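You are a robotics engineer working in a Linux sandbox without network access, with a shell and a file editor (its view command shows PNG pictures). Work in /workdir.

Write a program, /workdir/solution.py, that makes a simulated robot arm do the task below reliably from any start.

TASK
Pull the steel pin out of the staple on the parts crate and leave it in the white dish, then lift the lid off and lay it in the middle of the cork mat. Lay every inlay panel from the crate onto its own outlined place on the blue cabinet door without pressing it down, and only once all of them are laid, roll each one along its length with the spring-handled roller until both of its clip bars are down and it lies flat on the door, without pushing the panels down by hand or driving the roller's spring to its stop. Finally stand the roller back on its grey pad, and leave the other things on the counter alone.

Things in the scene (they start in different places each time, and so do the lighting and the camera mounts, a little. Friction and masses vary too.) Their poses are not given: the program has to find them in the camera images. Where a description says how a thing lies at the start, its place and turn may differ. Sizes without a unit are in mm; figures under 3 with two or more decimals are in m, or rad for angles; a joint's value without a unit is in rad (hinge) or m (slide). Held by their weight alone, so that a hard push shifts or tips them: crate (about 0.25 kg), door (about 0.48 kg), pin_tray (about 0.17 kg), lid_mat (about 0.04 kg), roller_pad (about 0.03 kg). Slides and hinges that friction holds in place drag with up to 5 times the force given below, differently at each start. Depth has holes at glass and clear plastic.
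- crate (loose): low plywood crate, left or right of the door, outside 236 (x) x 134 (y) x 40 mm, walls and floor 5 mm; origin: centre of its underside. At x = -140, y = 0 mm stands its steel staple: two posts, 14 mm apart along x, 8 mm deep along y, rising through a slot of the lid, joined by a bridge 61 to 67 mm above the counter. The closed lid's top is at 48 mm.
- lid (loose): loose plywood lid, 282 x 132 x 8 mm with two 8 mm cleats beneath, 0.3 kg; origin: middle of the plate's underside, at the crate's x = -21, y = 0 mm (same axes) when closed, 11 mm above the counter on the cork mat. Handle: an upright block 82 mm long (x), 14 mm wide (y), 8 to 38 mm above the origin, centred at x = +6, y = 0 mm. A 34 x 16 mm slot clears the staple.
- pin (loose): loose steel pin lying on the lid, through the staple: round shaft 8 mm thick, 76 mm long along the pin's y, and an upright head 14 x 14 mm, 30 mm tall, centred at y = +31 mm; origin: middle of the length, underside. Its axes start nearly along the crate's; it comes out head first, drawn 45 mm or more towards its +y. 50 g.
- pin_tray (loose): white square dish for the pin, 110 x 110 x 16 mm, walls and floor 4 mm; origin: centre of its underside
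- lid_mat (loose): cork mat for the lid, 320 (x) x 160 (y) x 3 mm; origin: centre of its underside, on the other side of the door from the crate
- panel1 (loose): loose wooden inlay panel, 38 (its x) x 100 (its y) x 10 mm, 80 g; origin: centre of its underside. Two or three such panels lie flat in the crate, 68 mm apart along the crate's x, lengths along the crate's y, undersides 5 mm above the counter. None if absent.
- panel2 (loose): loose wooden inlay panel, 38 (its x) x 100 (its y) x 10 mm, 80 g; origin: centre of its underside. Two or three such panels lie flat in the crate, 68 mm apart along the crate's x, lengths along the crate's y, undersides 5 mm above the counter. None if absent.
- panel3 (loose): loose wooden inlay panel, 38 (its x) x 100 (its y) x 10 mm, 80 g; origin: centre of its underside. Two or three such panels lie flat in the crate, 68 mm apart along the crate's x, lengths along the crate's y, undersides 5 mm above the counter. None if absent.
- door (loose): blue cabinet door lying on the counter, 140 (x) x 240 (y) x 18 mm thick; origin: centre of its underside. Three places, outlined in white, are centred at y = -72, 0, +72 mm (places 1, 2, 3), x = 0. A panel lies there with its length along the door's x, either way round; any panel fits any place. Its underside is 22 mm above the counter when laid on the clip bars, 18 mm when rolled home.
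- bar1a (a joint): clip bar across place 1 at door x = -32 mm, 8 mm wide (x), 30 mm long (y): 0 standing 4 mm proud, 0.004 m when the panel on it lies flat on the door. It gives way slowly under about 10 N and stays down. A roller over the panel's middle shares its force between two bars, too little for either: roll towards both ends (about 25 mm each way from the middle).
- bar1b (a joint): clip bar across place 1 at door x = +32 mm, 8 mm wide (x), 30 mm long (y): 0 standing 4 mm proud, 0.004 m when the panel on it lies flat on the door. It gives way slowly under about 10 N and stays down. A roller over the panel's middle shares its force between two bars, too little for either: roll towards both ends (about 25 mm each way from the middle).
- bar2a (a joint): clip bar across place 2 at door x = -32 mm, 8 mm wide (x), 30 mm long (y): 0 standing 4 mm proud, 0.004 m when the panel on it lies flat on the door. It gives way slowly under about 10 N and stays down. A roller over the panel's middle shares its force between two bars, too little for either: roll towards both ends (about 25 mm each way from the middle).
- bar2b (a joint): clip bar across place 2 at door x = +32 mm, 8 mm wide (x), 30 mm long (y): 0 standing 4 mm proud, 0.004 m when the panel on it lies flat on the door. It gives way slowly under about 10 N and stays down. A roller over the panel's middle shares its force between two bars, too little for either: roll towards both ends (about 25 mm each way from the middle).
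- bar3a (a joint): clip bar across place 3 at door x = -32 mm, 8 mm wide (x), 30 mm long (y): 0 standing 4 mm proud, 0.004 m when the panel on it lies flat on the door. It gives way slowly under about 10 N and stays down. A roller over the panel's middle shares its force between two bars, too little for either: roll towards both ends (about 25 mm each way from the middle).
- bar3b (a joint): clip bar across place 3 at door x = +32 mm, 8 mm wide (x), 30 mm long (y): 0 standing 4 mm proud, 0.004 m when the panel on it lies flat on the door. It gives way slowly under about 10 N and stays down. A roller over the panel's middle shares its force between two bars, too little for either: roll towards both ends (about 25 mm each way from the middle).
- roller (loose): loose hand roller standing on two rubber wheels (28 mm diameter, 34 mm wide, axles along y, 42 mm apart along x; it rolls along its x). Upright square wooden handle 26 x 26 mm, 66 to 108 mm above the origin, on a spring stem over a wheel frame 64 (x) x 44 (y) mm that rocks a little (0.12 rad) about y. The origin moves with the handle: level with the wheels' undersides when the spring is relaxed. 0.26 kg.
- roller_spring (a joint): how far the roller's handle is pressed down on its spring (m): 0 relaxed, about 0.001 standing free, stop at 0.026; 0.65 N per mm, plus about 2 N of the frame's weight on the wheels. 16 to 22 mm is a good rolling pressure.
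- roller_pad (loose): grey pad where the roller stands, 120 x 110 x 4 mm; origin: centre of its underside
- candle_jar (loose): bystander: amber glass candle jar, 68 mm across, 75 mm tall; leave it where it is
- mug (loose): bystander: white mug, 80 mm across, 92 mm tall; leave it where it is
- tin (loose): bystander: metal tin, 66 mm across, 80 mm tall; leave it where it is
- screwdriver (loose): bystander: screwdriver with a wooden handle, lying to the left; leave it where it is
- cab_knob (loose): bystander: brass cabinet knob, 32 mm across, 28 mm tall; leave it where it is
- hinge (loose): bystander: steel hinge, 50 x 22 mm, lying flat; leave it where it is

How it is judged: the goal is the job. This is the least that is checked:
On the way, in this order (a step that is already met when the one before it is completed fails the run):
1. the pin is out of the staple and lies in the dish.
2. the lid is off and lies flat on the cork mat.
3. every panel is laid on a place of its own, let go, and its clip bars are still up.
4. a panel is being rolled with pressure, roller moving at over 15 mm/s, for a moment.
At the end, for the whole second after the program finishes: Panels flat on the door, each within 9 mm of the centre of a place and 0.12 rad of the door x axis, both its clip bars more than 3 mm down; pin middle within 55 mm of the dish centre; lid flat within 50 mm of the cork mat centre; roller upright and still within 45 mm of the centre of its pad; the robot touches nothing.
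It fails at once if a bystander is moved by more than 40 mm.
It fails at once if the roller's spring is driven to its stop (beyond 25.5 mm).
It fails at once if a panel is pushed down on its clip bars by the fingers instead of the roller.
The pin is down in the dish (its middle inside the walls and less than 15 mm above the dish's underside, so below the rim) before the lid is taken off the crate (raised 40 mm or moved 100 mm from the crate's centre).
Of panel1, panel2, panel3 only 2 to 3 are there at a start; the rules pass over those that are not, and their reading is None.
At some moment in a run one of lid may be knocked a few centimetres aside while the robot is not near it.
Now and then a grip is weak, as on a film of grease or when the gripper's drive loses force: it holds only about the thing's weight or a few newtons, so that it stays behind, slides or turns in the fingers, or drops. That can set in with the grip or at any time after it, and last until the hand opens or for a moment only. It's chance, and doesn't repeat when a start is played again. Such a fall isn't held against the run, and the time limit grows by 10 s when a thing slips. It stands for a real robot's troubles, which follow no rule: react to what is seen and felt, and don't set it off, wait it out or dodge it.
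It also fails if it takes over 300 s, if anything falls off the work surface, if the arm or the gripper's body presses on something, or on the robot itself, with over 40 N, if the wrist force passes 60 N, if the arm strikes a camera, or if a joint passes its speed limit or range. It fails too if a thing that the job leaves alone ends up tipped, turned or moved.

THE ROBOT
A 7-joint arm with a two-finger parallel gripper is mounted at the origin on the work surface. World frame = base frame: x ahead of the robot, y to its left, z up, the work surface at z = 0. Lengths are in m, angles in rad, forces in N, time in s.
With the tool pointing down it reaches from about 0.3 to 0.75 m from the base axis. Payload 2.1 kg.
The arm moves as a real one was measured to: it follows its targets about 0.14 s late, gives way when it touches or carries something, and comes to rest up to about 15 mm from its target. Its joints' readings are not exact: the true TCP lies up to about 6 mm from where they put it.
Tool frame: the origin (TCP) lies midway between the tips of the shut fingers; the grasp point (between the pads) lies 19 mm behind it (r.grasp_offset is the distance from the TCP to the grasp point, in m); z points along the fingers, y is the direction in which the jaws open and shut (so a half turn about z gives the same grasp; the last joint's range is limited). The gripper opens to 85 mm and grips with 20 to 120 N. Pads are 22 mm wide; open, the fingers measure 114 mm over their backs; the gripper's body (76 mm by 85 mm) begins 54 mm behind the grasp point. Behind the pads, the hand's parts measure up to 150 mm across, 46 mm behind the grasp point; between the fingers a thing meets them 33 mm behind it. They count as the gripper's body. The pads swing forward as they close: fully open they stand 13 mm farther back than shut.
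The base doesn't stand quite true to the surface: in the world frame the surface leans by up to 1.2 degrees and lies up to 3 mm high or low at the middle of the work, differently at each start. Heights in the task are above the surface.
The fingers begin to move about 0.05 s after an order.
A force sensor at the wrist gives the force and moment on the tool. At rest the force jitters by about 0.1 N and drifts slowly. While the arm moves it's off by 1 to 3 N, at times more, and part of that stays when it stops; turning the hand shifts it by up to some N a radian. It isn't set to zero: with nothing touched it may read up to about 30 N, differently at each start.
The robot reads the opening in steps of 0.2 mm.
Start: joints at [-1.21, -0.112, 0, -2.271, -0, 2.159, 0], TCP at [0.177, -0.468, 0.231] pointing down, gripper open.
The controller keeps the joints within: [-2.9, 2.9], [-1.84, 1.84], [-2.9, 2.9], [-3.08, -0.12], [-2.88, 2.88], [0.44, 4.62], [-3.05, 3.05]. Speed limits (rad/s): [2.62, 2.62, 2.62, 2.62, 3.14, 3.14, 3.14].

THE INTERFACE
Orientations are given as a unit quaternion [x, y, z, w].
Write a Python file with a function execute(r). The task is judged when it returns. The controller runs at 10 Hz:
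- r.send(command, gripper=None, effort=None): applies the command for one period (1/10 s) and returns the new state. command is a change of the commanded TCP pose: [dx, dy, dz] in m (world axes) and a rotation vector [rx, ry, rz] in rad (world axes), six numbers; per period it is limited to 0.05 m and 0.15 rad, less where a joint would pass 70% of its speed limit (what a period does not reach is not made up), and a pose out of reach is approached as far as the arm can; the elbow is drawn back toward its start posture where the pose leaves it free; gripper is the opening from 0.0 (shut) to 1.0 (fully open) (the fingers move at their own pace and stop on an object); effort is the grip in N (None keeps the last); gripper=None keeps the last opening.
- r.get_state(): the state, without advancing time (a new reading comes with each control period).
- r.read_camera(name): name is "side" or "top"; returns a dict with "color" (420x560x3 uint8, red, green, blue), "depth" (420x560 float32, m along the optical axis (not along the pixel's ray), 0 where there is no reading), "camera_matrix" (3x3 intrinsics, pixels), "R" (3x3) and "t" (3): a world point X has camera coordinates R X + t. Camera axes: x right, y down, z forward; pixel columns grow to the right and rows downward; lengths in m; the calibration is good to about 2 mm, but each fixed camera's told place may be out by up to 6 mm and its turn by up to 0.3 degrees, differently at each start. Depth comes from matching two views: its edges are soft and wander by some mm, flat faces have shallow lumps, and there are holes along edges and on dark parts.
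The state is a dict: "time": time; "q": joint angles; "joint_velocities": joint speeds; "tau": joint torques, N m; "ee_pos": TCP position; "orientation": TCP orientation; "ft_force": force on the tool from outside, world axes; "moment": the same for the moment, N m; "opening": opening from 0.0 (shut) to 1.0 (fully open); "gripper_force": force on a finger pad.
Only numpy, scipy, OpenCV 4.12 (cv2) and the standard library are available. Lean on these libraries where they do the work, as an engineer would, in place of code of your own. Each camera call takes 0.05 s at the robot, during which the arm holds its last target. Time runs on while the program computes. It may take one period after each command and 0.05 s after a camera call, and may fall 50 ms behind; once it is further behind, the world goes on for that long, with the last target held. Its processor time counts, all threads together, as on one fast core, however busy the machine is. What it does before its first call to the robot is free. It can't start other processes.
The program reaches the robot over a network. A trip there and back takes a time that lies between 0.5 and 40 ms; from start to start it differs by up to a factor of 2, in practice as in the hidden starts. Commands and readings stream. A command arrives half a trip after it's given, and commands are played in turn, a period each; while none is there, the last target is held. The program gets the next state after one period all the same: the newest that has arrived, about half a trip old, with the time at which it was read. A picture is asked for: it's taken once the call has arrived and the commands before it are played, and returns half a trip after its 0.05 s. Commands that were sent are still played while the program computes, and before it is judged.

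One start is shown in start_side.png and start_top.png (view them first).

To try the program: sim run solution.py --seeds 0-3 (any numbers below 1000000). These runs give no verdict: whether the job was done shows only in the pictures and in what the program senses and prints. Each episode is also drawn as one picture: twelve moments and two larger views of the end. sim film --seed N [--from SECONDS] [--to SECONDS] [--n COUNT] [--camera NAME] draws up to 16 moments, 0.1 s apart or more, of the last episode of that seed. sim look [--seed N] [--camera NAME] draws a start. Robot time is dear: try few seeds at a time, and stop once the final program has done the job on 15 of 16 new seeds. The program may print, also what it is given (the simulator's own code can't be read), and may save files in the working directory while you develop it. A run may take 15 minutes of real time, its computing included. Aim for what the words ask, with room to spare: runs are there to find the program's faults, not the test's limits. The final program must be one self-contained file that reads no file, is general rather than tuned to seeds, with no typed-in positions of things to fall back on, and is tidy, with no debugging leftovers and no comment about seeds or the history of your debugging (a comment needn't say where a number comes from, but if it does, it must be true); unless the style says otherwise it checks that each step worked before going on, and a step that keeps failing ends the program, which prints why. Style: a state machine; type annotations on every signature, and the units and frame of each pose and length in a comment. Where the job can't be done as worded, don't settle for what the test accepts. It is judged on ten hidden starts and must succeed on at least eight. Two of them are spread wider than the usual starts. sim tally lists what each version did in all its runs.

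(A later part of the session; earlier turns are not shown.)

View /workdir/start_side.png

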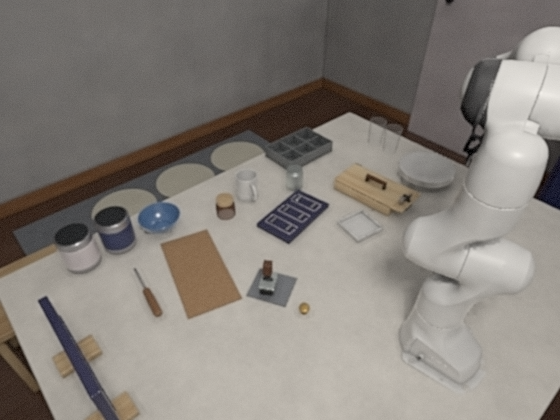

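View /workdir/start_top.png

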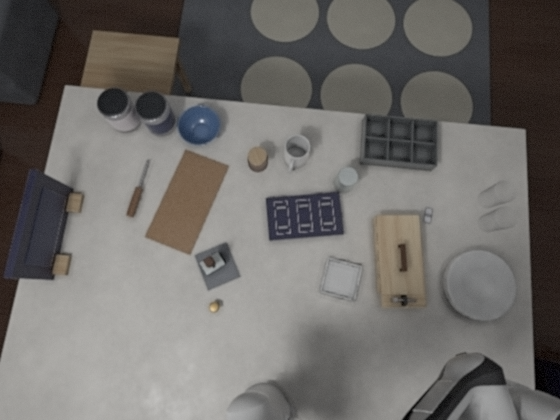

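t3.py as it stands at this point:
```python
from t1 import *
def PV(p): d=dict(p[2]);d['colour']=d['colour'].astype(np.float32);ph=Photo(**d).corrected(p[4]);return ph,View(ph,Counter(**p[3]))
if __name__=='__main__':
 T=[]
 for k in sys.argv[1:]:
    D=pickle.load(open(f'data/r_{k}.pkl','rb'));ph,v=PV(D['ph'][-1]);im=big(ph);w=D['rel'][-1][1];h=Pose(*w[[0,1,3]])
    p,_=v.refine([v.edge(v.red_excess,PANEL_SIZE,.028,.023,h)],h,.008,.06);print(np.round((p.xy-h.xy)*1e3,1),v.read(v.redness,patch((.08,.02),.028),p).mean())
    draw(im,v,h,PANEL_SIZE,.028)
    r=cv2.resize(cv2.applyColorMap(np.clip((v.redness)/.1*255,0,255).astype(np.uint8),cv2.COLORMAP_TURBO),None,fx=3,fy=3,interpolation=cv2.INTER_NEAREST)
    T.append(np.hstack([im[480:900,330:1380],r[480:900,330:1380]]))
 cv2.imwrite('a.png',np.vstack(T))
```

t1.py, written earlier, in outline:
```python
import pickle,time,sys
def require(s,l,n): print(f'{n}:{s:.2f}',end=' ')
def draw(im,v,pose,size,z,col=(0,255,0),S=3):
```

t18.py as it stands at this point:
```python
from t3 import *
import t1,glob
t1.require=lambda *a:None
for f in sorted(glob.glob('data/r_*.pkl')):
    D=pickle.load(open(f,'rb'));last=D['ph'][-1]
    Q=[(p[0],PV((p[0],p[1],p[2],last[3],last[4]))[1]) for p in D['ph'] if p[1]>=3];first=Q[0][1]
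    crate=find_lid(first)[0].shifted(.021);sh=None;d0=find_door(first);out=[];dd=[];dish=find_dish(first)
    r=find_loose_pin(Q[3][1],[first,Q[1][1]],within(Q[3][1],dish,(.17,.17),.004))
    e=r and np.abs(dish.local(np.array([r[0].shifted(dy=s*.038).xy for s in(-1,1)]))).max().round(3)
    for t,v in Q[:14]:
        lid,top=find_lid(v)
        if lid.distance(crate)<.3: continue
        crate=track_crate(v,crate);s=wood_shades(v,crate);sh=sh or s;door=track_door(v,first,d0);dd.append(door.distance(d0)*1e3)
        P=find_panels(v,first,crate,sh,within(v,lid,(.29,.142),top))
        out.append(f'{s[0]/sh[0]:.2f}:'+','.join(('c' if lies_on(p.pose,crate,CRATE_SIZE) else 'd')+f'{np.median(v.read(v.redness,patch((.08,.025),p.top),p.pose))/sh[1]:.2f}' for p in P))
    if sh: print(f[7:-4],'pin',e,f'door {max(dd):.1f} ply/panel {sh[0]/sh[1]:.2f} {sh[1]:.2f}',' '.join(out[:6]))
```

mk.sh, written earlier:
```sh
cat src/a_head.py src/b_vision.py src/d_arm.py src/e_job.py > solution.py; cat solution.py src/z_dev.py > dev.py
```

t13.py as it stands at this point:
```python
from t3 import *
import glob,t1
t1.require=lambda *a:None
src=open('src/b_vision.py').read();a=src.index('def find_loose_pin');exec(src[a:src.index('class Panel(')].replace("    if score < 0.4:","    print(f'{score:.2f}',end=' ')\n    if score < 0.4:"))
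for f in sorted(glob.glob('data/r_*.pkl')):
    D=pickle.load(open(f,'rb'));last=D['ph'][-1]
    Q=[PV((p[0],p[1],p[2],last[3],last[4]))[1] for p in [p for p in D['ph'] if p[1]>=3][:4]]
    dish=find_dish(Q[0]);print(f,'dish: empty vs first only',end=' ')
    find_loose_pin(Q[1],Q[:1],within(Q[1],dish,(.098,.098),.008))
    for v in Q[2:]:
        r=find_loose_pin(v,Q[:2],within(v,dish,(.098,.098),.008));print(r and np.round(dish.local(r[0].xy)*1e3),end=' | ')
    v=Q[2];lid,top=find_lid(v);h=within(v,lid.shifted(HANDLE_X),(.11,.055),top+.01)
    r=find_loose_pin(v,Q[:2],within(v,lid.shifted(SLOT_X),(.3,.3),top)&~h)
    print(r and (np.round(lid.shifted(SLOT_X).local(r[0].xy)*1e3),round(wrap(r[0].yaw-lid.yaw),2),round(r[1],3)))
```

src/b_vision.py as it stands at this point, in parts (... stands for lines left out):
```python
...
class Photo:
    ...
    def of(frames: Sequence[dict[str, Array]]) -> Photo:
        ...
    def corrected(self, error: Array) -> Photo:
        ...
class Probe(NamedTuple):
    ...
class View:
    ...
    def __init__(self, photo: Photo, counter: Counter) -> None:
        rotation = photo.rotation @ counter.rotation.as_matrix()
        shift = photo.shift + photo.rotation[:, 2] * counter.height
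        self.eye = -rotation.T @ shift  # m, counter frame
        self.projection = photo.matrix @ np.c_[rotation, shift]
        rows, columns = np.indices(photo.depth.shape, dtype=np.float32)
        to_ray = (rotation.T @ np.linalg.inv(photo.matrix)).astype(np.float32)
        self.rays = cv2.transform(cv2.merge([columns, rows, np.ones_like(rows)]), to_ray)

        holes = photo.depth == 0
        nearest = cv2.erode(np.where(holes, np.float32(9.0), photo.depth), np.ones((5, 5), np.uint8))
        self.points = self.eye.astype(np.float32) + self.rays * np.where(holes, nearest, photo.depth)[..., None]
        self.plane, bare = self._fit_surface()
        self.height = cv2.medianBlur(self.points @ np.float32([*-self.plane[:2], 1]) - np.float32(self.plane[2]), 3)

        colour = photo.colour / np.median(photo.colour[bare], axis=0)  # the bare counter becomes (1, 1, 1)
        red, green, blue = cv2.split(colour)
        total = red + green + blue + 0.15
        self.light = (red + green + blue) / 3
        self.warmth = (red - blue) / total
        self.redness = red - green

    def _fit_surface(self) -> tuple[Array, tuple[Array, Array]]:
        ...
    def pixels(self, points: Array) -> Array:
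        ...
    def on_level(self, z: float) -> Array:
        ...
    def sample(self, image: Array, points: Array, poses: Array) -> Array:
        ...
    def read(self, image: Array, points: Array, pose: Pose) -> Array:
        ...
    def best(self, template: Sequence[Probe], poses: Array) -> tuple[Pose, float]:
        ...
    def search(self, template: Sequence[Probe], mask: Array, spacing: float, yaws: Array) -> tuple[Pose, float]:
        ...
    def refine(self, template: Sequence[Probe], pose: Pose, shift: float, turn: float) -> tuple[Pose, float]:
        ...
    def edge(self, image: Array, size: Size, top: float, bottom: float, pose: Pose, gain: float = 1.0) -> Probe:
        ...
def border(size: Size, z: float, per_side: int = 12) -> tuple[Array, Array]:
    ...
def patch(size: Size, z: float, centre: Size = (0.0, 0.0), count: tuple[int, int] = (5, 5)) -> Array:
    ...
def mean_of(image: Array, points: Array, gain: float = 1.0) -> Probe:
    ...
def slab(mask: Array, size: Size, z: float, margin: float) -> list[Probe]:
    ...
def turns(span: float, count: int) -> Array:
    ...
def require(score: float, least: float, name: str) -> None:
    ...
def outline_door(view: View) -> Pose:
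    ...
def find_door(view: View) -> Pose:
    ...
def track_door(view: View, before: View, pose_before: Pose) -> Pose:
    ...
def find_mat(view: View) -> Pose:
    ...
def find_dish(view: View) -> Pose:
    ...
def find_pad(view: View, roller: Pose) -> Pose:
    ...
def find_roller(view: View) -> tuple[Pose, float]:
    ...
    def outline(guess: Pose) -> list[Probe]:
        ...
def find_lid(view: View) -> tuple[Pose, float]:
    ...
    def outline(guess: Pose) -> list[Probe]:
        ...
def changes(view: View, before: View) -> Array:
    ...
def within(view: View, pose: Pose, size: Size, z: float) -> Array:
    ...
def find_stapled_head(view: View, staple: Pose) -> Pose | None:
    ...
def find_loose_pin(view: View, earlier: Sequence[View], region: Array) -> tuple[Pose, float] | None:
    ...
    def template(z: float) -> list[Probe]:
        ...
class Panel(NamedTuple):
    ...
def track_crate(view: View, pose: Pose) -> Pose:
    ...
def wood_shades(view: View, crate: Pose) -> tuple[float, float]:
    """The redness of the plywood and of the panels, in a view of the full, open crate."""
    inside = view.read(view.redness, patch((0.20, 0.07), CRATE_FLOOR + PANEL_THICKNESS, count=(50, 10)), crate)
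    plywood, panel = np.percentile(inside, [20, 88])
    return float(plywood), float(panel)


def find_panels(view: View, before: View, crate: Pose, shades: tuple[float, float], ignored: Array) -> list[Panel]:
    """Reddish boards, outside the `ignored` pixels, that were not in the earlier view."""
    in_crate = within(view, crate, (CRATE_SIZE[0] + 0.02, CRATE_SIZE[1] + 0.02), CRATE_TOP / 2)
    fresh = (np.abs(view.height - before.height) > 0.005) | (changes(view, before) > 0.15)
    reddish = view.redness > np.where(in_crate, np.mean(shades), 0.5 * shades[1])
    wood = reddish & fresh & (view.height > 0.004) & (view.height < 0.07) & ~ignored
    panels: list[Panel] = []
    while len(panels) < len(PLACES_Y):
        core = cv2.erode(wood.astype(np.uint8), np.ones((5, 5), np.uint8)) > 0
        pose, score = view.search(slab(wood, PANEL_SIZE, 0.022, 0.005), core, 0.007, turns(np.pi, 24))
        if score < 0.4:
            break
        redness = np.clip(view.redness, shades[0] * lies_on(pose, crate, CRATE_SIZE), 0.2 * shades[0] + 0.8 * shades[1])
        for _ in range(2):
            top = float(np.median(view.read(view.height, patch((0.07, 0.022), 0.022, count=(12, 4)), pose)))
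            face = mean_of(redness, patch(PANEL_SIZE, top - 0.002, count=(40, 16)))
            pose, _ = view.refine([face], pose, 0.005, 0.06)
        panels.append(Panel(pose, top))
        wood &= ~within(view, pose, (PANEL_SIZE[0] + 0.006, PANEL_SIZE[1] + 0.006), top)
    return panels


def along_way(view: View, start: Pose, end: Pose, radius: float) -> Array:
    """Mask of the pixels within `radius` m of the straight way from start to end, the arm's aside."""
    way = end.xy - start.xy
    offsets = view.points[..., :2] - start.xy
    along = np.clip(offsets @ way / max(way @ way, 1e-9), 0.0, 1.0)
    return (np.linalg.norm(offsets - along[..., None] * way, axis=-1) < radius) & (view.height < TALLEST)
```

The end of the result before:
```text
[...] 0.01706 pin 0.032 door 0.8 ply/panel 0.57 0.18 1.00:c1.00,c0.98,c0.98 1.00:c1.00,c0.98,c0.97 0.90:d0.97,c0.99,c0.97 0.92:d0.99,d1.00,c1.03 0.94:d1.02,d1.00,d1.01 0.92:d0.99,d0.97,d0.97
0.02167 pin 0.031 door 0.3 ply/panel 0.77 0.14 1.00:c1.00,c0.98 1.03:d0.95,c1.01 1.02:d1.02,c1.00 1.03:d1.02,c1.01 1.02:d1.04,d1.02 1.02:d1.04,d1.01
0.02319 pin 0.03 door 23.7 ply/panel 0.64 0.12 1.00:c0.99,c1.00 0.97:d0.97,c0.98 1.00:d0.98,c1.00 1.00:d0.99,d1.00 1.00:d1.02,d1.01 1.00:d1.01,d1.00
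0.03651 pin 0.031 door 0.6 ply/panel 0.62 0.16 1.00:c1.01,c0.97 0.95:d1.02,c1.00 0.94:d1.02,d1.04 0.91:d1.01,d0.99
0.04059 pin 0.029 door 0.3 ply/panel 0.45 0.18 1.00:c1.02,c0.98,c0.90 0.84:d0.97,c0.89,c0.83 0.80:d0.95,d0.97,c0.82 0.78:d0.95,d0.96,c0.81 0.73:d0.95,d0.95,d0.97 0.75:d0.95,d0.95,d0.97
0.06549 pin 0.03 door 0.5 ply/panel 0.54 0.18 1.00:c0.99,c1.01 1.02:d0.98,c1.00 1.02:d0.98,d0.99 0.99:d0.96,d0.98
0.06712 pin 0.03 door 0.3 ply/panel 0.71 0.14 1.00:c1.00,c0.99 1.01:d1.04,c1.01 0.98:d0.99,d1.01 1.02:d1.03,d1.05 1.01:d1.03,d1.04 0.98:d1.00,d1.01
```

```bash
cd /workdir && cat > t19.py <<'E'
from t3 import *
import t1,glob
t1.require=lambda *a:None
T=[]
for f in sorted(glob.glob('data/r_*.pkl')):
    D=pickle.load(open(f,'rb'));last=D['ph'][-1]
    Q=[(p[0],PV((p[0],p[1],p[2],last[3],last[4]))[1]) for p in D['ph'] if p[1]>=3];first=Q[0][1]
    crate=find_lid(first)[0].shifted(.021);sh=None;R={'r':([],[]),'h':([],[])};n=0
    for t,v in Q[:9]:
        lid,top=find_lid(v)
        if lid.distance(crate)<.3: continue
        crate=track_crate(v,crate);s=wood_shades(v,crate);sh=sh or s
        P=find_panels(v,first,crate,sh,within(v,lid,(.29,.142),top))
        hue=v.redness/np.maximum(v.warmth*(3*v.light+.15),.05)
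        m=within(v,crate,(.225,.125),.02)
        for p in P: m&=~within(v,p.pose,(.115,.053),p.top)
        for k,im in(('r',v.redness),('h',hue)):
            R[k][0].append(np.percentile(im[m],90))
            R[k][1].extend(np.percentile(v.read(im,patch((.09,.028),p.top,count=(12,4)),p.pose),15) for p in P if lies_on(p.pose,crate,CRATE_SIZE))
        if n==0:
            u,w=v.pixels(np.r_[crate.xy,.02]).astype(int);cm=lambda x:cv2.applyColorMap((np.clip(x,0,1)*255).astype(np.uint8),cv2.COLORMAP_TURBO)[w-55:w+55,u-40:u+40]
            T.append(cv2.resize(np.hstack([cm(v.redness/sh[1]*.8),cm(hue)]),None,fx=2,fy=2))
        n+=1
    print(f[7:-4],*[f'{k} ply {max(a):.3f} panel {min(b):.3f} ratio {max(a)/min(b):.2f} |' for k,(a,b) in R.items()])
T.append(T[0]*0);cv2.imwrite('a.png',np.vstack([np.hstack(T[i:i+6]) for i in(0,6,12)]))
E
python3 t19.py
```

View /workdir/a.png

```text
-0.00548 r ply 0.087 panel 0.134 ratio 0.65 | h ply 0.443 panel 0.583 ratio 0.76 |
-0.00658 r ply 0.111 panel 0.148 ratio 0.75 | h ply 0.486 panel 0.557 ratio 0.87 |
-0.01063 r ply 0.084 panel 0.136 ratio 0.62 | h ply 0.438 panel 0.577 ratio 0.76 |
-0.01477 r ply 0.108 panel 0.156 ratio 0.69 | h ply 0.502 panel 0.617 ratio 0.81 |
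-0.01877 r ply 0.095 panel 0.132 ratio 0.72 | h ply 0.471 panel 0.606 ratio 0.78 |
-0.02935 r ply 0.071 panel 0.126 ratio 0.56 | h ply 0.321 panel 0.540 ratio 0.59 |
-0.03568 r ply 0.126 panel 0.144 ratio 0.87 | h ply 0.541 panel 0.612 ratio 0.88 |
-0.03817 r ply 0.109 panel 0.190 ratio 0.58 | h ply 0.453 panel 0.613 ratio 0.74 |
0.00315 r ply 0.124 panel 0.183 ratio 0.68 | h ply 0.455 panel 0.614 ratio 0.74 |
0.01606 r ply 0.102 panel 0.135 ratio 0.76 | h ply 0.471 panel 0.591 ratio 0.80 |
0.01706 r ply 0.105 panel 0.170 ratio 0.62 | h ply 0.478 panel 0.623 ratio 0.77 |
0.02167 r ply 0.116 panel 0.124 ratio 0.94 | h ply 0.527 panel 0.606 ratio 0.87 |
0.02319 r ply 0.085 panel 0.114 ratio 0.74 | h ply 0.431 panel 0.567 ratio 0.76 |
0.03651 r ply 0.106 panel 0.140 ratio 0.76 | h ply 0.426 panel 0.587 ratio 0.73 |
0.04059 r ply 0.077 panel 0.135 ratio 0.57 | h ply 0.361 panel 0.603 ratio 0.60 |
0.06549 r ply 0.108 panel 0.168 ratio 0.64 | h ply 0.422 panel 0.571 ratio 0.74 |
0.06712 r ply 0.110 panel 0.130 ratio 0.85 | h ply 0.478 panel 0.587 ratio 0.81 |
```

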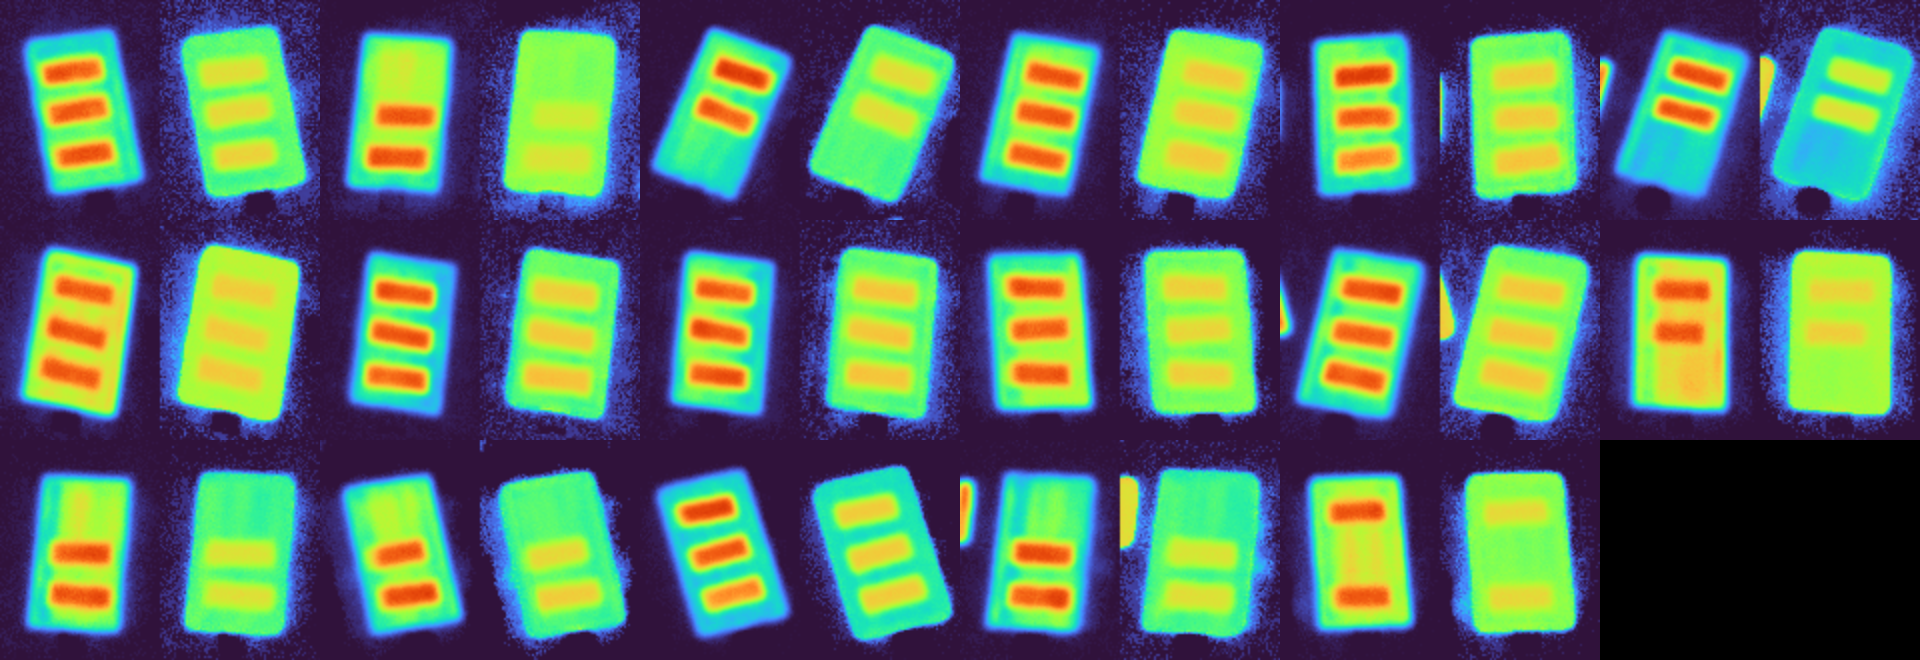

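```bash
cd /workdir && cat > t20.py <<'E'
from t3 import *
import t1,glob
t1.require=lambda *a:None
E=[]
for f in sorted(glob.glob('data/r_*.pkl')):
    D=pickle.load(open(f,'rb'));last=D['ph'][-1];L=D['log']
    Q=[(p[0],PV((p[0],p[1],p[2],last[3],last[4]))[1]) for p in D['ph'] if p[1]>=3];first=Q[0][1]
    crate=find_lid(first)[0].shifted(.021);sh=None;prev=None
    for t,v in Q[:10]:
        lid,top=find_lid(v)
        if lid.distance(crate)<.3: continue
        crate=track_crate(v,crate);v.hue=(v.redness/np.maximum(v.warmth*(3*v.light+.15),.05)).astype(np.float32)
        if sh is None: sh=wood_shades(v,crate);hs=np.percentile(v.read(v.hue,patch((.2,.07),.015,count=(50,10)),crate),[20,88])
        P=find_panels(v,first,crate,sh,within(v,lid,(.29,.142),top))
        if prev:
            t0,v0,P0=prev;H=[l for l in L if t0<l[0]<t and l[5]>60 and .033<l[4]<.04]
            if len(H)>30:
                g,r=Pose(*H[0][2][[0,1,3]]),Pose(*H[-1][2][[0,1,3]]);seen=min(P,key=lambda p:p.pose.distance(r)).pose;p0=min(P0,key=lambda p:p.pose.distance(g))
                if lies_on(g,crate,CRATE_SIZE) and abs(r.local(seen.xy)[1])<.005:
                    tr=g.shifted(r.local(seen.xy)[0],0,wrap(seen.yaw-r.yaw));e=[]
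                    h=np.clip(v0.hue,hs[0],.2*hs[0]+.8*hs[1])*(v0.warmth>.03)
                    h=np.maximum(h,hs[0]).astype(np.float32)
                    ex=np.clip(v0.redness-hs[0]*v0.warmth*(3*v0.light+.15),0,None).astype(np.float32)
                    F=[p0.pose]+[v0.refine([mean_of(im,patch(PANEL_SIZE,p0.top-.002,count=(40,16)))],p0.pose,.005,.06)[0] for im in(h,ex)]
                    sg=np.sign(tr.local(v0.eye[:2])[0])
                    for q in F: e+=[tr.local(q.xy)[0]*sg*1e3,wrap(q.yaw-tr.yaw)*1e3]
                    E.append(e);print(f[7:-4],np.round(e,1))
        prev=(t,v,P)
E=np.array(E);print(E.mean(0).round(1),E.std(0).round(1),np.abs(E).max(0).round(1))
E
python3 t20.py
```

```text
-0.00548 [ 0.4 10.3 -1.2 22.3 -0.5 20.3]
-0.00548 [ 0.7 28.3 -1.4  8.3 -0.8  8.3]
-0.00548 [-2.4 17.7 -3.2 -8.3 -3.1 -4.3]
-0.00658 [  2.   -5.6   3.1 -23.6   2.9 -18.6]
-0.00658 [ 3.4 12.4  4.   1.4  3.7  2.4]
-0.01477 [ 1.  -1.9  0.9  6.1  1.   2.1]
-0.01477 [ 0.1  3.6 -0.9  1.6 -0.9  1.6]
-0.01477 [-0.1 -9.3 -0.3  1.7 -0.5 -9.3]
-0.01877 [ 0.3 -4.5  2.  15.5  1.8 15.5]
-0.01877 [-1.1 -8.5  0.2  4.5 -0.2 11.5]
-0.01877 [  2.9 -21.3   3.2  -9.3   2.8 -21.3]
-0.02935 [  1.4 -22.    2.2 -29.    1.7 -19. ]
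-0.02935 [ 4.5 -4.3  4.1 -8.3  4.2 -4.3]
-0.03568 [  0.9 -18.5   1.7 -13.5   1.4 -19.5]
-0.03568 [-1.1 -5.8  1.2 18.2  0.5 15.2]
-0.03568 [  0.2 -17.5   1.3   3.5   1.3  -1.5]
-0.03817 [  0.8 -12.6  -0.6   2.4   0.1 -10.6]
-0.03817 [  0.2 -14.6  -1.  -14.6  -0.7  -7.6]
-0.03817 [1.8 9.7 0.2 9.7 0.7 9.7]
0.00315 [  3.8 -11.    1.5  -7.    2.  -11. ]
0.00315 [ 4.4 -4.7  2.5  1.3  3.   6.3]
0.01606 [ -6.8 -16.1  -4.5  12.9  -4.5   6.9]
0.01706 [ 1.1 -7.  -0.7 -7.  -0.2 -7. ]
0.01706 [-1.  11.1 -1.7  8.1 -1.2  9.1]
0.02167 [ -1.8 -20.6   0.7   0.4   0.1   3.4]
0.02319 [ 5.2  6.9  0.9 -2.1  2.9  2.9]
0.02319 [ 4.6  4.   1.8  4.   3.3 -4. ]
0.03651 [ -3.8 -10.1  -2.2 -10.1  -3.  -10.1]
0.03651 [  0.1 -13.2   1.5  -5.2   1.5  -5.2]
0.04059 [ -0.2 -23.7   1.1  -8.7   1.  -23.7]
0.04059 [-0.   4.5  0.2 14.5 -0.  11.5]
0.04059 [ 2.5 11.5  2.2 11.5  2.4 11.5]
0.06549 [ 1.2 -2.8  0.8 -2.8  1.  -2.8]
0.06549 [  1.8 -13.6  -1.5  -5.6   0.  -13.6]
0.06712 [ -3.7 -18.7   0.1   4.3  -0.6   2.3]
0.06712 [ -4.1 -37.9  -0.2  -7.9  -1.6   2.1]
[ 0.5 -5.7  0.5 -0.3  0.6 -1.4] [ 2.6 13.5  1.9 11.   1.9 11.2] [ 6.8 37.9  4.5 29.   4.5 23.7]
```

```bash
cd /workdir && python3 - <<'E'
def rep(a,b):
    global s
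    assert s.count(a)==1,(s.count(a),a)
    s=s.replace(a,b)
s=open('src/b_vision.py').read()
rep('''        self.redness = red - green
''','''        self.redness = red - green
        self.hue = self.redness / np.maximum(red - blue, 0.05) * (self.warmth > 0.03)  # of wood, in shade or glare
''')
rep('"""The redness of the plywood','"""The hue of the plywood')
rep("inside = view.read(view.redness,","inside = view.read(view.hue,")
rep('''    in_crate = within(view, crate, (CRATE_SIZE[0] + 0.02, CRATE_SIZE[1] + 0.02), CRATE_TOP / 2)
''','')
rep('''    reddish = view.redness > np.where(in_crate, np.mean(shades), 0.5 * shades[1])
    wood = reddish & fresh''','''    wood = (view.hue > np.mean(shades)) & fresh''')
rep('''        redness = np.clip(view.redness, shades[0] * lies_on(pose, crate, CRATE_SIZE), 0.2 * shades[0] + 0.8 * shades[1])
''','''        if lies_on(pose, crate, CRATE_SIZE):
            image = np.clip(view.hue, shades[0], 0.2 * shades[0] + 0.8 * shades[1])
        else:
            image = np.clip(view.redness, 0.0, 0.93 * np.median(view.read(view.redness, middle, pose)))
''')
rep("view.read(view.height, patch((0.07, 0.022), 0.022, count=(12, 4)), pose)","view.read(view.height, middle, pose)")
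rep("face = mean_of(redness,","face = mean_of(image,")
rep('''    panels: list[Panel] = []
''','''    middle = patch((0.07, 0.022), 0.022, count=(12, 4))
    panels: list[Panel] = []
''')
open('src/b_vision.py','w').write(s)
E
sh mk.sh
cat > t18.py <<'E'
from t3 import *
import t1,glob
t1.require=lambda *a:None
src=open('src/b_vision.py').read();a=src.index('def find_panels');exec(src[a:src.index('def along_way')].replace("        if score < 0.4:","        S.append(score)\n        if score < 0.4:"))
for f in sorted(glob.glob('data/r_*.pkl')):
    D=pickle.load(open(f,'rb'));last=D['ph'][-1]
    Q=[(p[0],PV((p[0],p[1],p[2],last[3],last[4]))[1]) for p in D['ph'] if p[1]>=3];first=Q[0][1]
    crate=find_lid(first)[0].shifted(.021);sh=None;d0=find_door(first);out='';S=[]
    for t,v in Q[:14]:
        lid,top=find_lid(v)
        if lid.distance(crate)<.3: continue
        crate=track_crate(v,crate);s=wood_shades(v,crate);sh=sh or s
        P=find_panels(v,first,crate,sh,within(v,lid,(.29,.142),top));out+=str(len(P))
    S=np.array(S)
    if sh: print(f[7:-4],np.round(sh,2),out,'min acc',S[S>.4].min().round(2),'max rej',np.r_[S[S<.4],-1].max().round(2),[np.round(d0.local(p.pose.xy)*1e3,1).tolist() for p in P])
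E
python3 t18.py; sim run dev.py --seeds 15,49,71,79
```

```text
-0.00548 [0.44 0.61] 333333 min acc 0.78 max rej -1.0 [[-2.2, -74.4], [2.8, -1.5], [3.1, 69.2]]
-0.00658 [0.46 0.58] 222222 min acc 0.6 max rej -1.0 [[0.3, -72.0], [6.0, 1.0]]
-0.01063 [0.42 0.6 ] 222222 min acc 0.98 max rej 0.18 [[-64.6, 347.1], [-2.6, 313.9]]
-0.01477 [0.5  0.64] 333333333 min acc 0.68 max rej -1.0 [[-0.1, 73.4], [1.6, -73.6], [1.5, -0.1]]
-0.01877 [0.48 0.64] 33333 min acc 0.73 max rej -1.0 [[-0.2, 2.6], [3.3, -70.5], [2.9, 76.3]]
-0.02935 [0.27 0.58] 22222 min acc 0.74 max rej -1.0 [[5.6, 71.0], [8.1, -72.6]]
-0.03568 [0.53 0.63] 33333 min acc 0.82 max rej -1.0 [[-4.0, -1.8], [-2.1, 69.8], [0.5, -73.8]]
-0.03817 [0.47 0.64] 3333333333 min acc 0.5 max rej -1.0 [[17.5, 12.7], [-17.5, 69.1], [16.5, 77.7]]
0.00315 [0.47 0.65] 3333333 min acc 0.62 max rej -1.0 [[4.3, -72.5], [3.5, -1.1], [4.5, 71.9]]
0.01606 [0.47 0.62] 333333 min acc 0.8 max rej -1.0 [[-5.0, 67.7], [-3.3, -78.8], [-5.5, -0.6]]
0.01706 [0.48 0.64] 333333 min acc 0.76 max rej -1.0 [[-3.3, 68.4], [-1.5, -4.2], [-3.5, -73.0]]
0.02167 [0.49 0.62] 222222 min acc 0.84 max rej -1.0 [[-0.3, -0.3], [2.9, 72.7]]
0.02319 [0.4  0.59] 222222222 min acc 0.85 max rej -1.0 [[3.9, -70.7], [3.2, 72.7]]
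0.03651 [0.42 0.61] 2222 min acc 0.77 max rej -1.0 [[-4.3, 68.3], [1.6, -2.4]]
0.04059 [0.37 0.63] 333333 min acc 0.67 max rej -1.0 [[2.8, -1.9], [2.7, 72.0], [3.5, -73.4]]
0.06549 [0.39 0.59] 2222 min acc 0.62 max rej -1.0 [[-1.5, -2.8], [2.5, -76.1]]
0.06712 [0.46 0.61] 222222 min acc 0.75 max rej -1.0 [[-2.2, -3.6], [-0.2, 70.0]]
seed 15: ran (148.33 s, 0.69 s of it while the program computed)
  peaks (forces smoothed over 0.04 s; joint_speed as a share of its limit): {'wrist_N': 5.19, 'joint_speed': 0.45}
  printed:
    cal [[0.37, -0.27], [0.44, 0.01], [0.45, 0.37]] [[-0.01, -0.07], [0.27, -0.06], [-0.23, 0.09]]
     29.8 s  next: MOVE_PIN
          set_down dz -0.4 47.8 s  next: MOVE_LID
          set_down dz 2.1      lid-hand [0.2 1.8] y -0.42      panels 3 []
     66.5 s  next: LAY_PANEL
          set_down dz 1.2      seen-hand [ 3.1 -1.5] 0.003      panels 3 [([3.7, 0.2], (0.005), 28.0)]
     84.1 s  next: LAY_PANEL
          set_down dz 1.2      seen-hand [ 1.5 -1.8] 0.016      panels 3 [([1.5, 1.0], (0.017), 31.8), ([3.4, 0.2], (0.008), 28.7)]
    102.2 s  next: LAY_PANEL
    108.4 s  LAY_PANEL failed: the fingers met something 24 mm early
          panels 3 [([1.5, 1.0], (0.012), 31.3), ([3.8, 0.4], (0.009), 28.6)]
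    111.7 s  next: LAY_PANEL
    117.0 s  LAY_PANEL failed: the fingers met something 24 mm early
          panels 3 [([1.6, 1.0], (0.014), 31.8), ([3.9, 0.5], (0.01), 29.2)]
    120.3 s  next: LAY_PANEL
    125.8 s  LAY_PANEL failed: the fingers met something 23 mm early
          panels 3 [([1.6, 0.9], (0.014), 31.8), ([4.2, 0.2], (0.011), 28.2)]
    129.2 s  next: LAY_PANEL
    134.4 s  LAY_PANEL failed: the fingers met something 24 mm early
          panels 3 [([1.5, 1.2], (0.017), 31.1), ([3.7, 0.5], (0.006), 28.9)]
    138.1 s  next: LAY_PANEL
    143.4 s  LAY_PANEL failed: the fingers met something 24 mm early
          panels 3 [([1.7, 0.9], (0.012), 31.1), ([3.7, 0.1], (0.012), 28.4)]
    146.7 s  next: LAY_PANEL
    Giving up: LAY_PANEL keeps failing: the fingers met something 24 mm early.
    cam [ 2.3 -2.4  7.  -0.1 -1.2  2. ] depth plane 10.5 lid 3
    key 0.01969
seed 49: ran (237.46 s, 0.61 s of it while the program computed)
  peaks (forces smoothed over 0.04 s; joint_speed as a share of its limit): {'wrist_N': 14.06, 'joint_speed': 0.48}
  printed:
    cal [[0.43, -0.29], [0.62, 0.08], [0.41, 0.33]] [[0.18, -0.37], [0.1, 0.27], [-0.28, 0.07]]
     29.0 s  next: MOVE_PIN
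          set_down dz -0.2 44.6 s  next: MOVE_LID
          set_down dz 1.0      lid-hand [ 0.4 -2.6] y -0.44      panels 3 []
     62.3 s  next: LAY_PANEL
          set_down dz 1.4      seen-hand [-4.2 -1.6] -0.007      panels 3 [([-1.6, -1.7], (-0.001), 31.2)]
     79.8 s  next: LAY_PANEL
          set_down dz 1.2      seen-hand [ 1.5 -2.3] -0.017      panels 3 [([-1.8, -1.8], (-0.002), 30.5), ([3.5, -0.2], (-0.016), 29.8)]
     97.4 s  next: LAY_PANEL
          set_down dz 1.3      seen-hand [-0.6 -2.6] 0.043      panels 3 [([-1.5, -1.6], (-0.003), 30.8), ([1.0, 0.5], (0.04), 33.5), ([3.5, -0.3], (-0.016), 30.5)]
    115.7 s  next: ROLL
    
          start 104.2 (104.8) [24 sink 2.8 F 13.6-15.9 3.0s] [24 sink 3.6 F 12.9-14.8 3.7s] [24 sink 3.8 F 12.4-14.1 3.1s] [24 sink 3.7 F 11.6-13.6 3.2s] 
          start 103.9 (104.3) [25 sink 1.9 F 14.5-16.6 3.0s] [24 sink 3.4 F 13.3-15.7 3.8s] [25 sink 3.3 F 13.0-14.1 3.2s] [24 sink 3.4 F 11.9-13.6 3.2s] [24 sink 3.2 F 12.3-13.8 3.2s] [24 sink 3.6 F 11.8-13.4 3.2s] [24 sink 3.2 F 12.3-13.9 3.2s] [24 sink 3.6 F 12.0-13.5 3.2s]       set_down dz 0.5179.4 s  ROLL failed: the clip bars stay up: sunk 3.2 mm
          panels 3 [([-0.5, -2.5], (0.007), 27.1), ([1.6, 0.3], (0.031), 32.8), ([2.4, -0.7], (-0.031), 26.3)]
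    183.8 s  next: ROLL
    
          start 99.9 (100.0) [24 sink 0.3 F 15.3-16.1 2.9s] [24 sink 0.5 F 14.8-16.4 3.8s] [24 sink 0.6 F 13.9-15.6 3.2s] [24 sink 0.5 F 14.5-15.9 3.2s] 
          start 103.3 (103.4) [24 sink 2.8 F 13.8-15.8 2.8s] [24 sink 3.7 F 13.2-14.8 3.7s] [24 sink 3.9 F 12.3-13.9 3.2s] [24 sink 4.1 F 12.3-13.9 3.2s]       set_down dz 0.1      panels 3 [([-0.3, -2.6], (-0.004), 26.2), ([0.8, 0.0], (0.036), 29.4), ([4.0, -0.8], (-0.031), 27.1)]
    235.8 s  next: DONE
    cam [ 2.3  0.7  7.7  0.2 -0.7  5. ] depth plane 6.9 lid 3
    key -0.02195
seed 71: ran (187.25 s, 0.52 s of it while the program computed)
  peaks (forces smoothed over 0.04 s; joint_speed as a share of its limit): {'wrist_N': 12.96, 'joint_speed': 0.47}
  printed:
    cal [[0.42, -0.35], [0.57, -0.03], [0.43, 0.25]] [[0.12, -0.24], [0.03, 0.16], [-0.15, 0.03]]
     28.9 s  next: MOVE_PIN
          set_down dz 0.0 45.8 s  next: MOVE_LID
          set_down dz 2.8      lid-hand [ 0.4 -3.1] y -0.28      panels 3 []
     63.1 s  next: LAY_PANEL
          set_down dz 1.4      seen-hand [ 0.3 -1.4] -0.002      panels 3 [([1.8, -0.3], (0.001), 31.0)]
     81.1 s  next: LAY_PANEL
          set_down dz 2.2      seen-hand [-1.9 -1.9] -0.023      panels 3 [([-1.6, 0.6], (-0.019), 32.8), ([1.7, -0.2], (0.001), 31.5)]
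     97.3 s  next: LAY_PANEL
          set_down dz 0.8      seen-hand [ 0.3 -1.7] 0.005      panels 3 [([-1.6, 0.6], (-0.028), 33.0), ([0.7, 0.5], (0.007), 31.9), ([1.7, -0.4], (0.001), 31.6)]
    112.9 s  next: ROLL
    
          start 103.4 (103.8) [24 sink 2.8 F 13.8-15.5 2.8s] [24 sink 3.8 F 13.1-15.1 3.7s] [24 sink 3.9 F 12.5-13.7 3.2s] [24 sink 4.1 F 12.2-14.0 3.2s] 
          start 103.3 (103.6) [24 sink 2.5 F 13.7-16.1 2.8s] [24 sink 3.6 F 13.2-15.4 3.8s] [24 sink 3.9 F 12.2-13.8 3.2s] [24 sink 4.2 F 12.5-13.9 3.2s] 
          start 102.9 (102.9) [25 sink 2.9 F 13.6-15.6 2.8s] [24 sink 3.9 F 13.3-15.1 3.7s] [24 sink 4.0 F 12.4-13.7 3.2s] [24 sink 4.1 F 12.7-14.2 3.2s]       set_down dz 0.4      panels 3 [([2.8, -1.5], (0.003), 27.5), ([-0.3, 0.2], (-0.026), 28.5), ([2.7, 0.8], (0.019), 26.9)]
    185.6 s  next: DONE
    cam [ 4.8 -0.5  5.8 -0.7 -1.8  3.1] depth plane 0.5 lid 3
    key 0.03319
seed 79: ran (199.72 s, 0.53 s of it while the program computed)
  peaks (forces smoothed over 0.04 s; joint_speed as a share of its limit): {'wrist_N': 13.51, 'joint_speed': 0.48}
  printed:
    cal [[0.43, -0.3], [0.45, 0.07], [0.43, 0.23]] [[0.06, -0.16], [0.2, 0.04], [-0.23, 0.06]]
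     28.7 s  next: MOVE_PIN
          set_down dz 0.2 49.1 s  next: MOVE_LID
          set_down dz 2.5      lid-hand [-0.8 -3.1] y 0.37      panels 3 []
     67.9 s  next: LAY_PANEL
          set_down dz 1.7      seen-hand [1.1 0.3] 0.007      panels 3 [([3.2, -0.2], (-0.001), 30.1)]
     86.0 s  next: LAY_PANEL
          set_down dz 3.4      seen-hand [-1.4  0.4] -0.018      panels 3 [([0.6, -0.7], (-0.019), 32.0), ([3.0, -0.4], (-0.001), 30.4)]
    104.8 s  next: LAY_PANEL
          set_down dz 1.7      seen-hand [ 0.1 -1.2] -0.001      panels 3 [([1.1, -0.9], (-0.019), 31.9), ([1.6, -2.2], (-0.001), 31.6), ([2.3, -0.5], (-0.002), 31.7)]
    124.2 s  next: ROLL
    
          start 104.5 (104.9) [25 sink 2.7 F 14.0-16.1 3.1s] [24 sink 3.4 F 13.1-14.5 3.8s] [24 sink 3.9 F 12.7-14.0 3.2s] [24 sink 4.0 F 12.1-13.3 3.2s] 
          start 104.2 (104.4) [25 sink 3.0 F 13.9-16.0 3.1s] [24 sink 3.7 F 12.9-14.8 3.8s] [24 sink 4.4 F 12.3-13.6 3.2s] [24 sink 4.5 F 11.7-13.0 3.2s] 
          start 104.0 (104.6) [25 sink 2.3 F 14.1-16.3 3.1s] [25 sink 3.5 F 13.2-14.6 3.9s] [24 sink 3.8 F 12.7-14.4 3.2s] [24 sink 3.7 F 12.3-13.3 3.2s]       set_down dz 0.1      panels 3 [([0.8, -1.0], (-0.031), 27.9), ([2.9, -0.5], (-0.019), 27.6), ([1.1, -2.2], (0.005), 28.4)]
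    198.1 s  next: DONE
    cam [ 4.3 -2.   5.3 -0.8 -1.8  2.3] depth plane -0.2 lid 3
    key -0.02130
seed 15 drawn, picture: /workdir/pics/film_109_15.png
seed 49 drawn, picture: /workdir/pics/film_109_49.png
seed 71 drawn, picture: /workdir/pics/film_109_71.png
seed 79 drawn, picture: /workdir/pics/film_109_79.png
4 run
```

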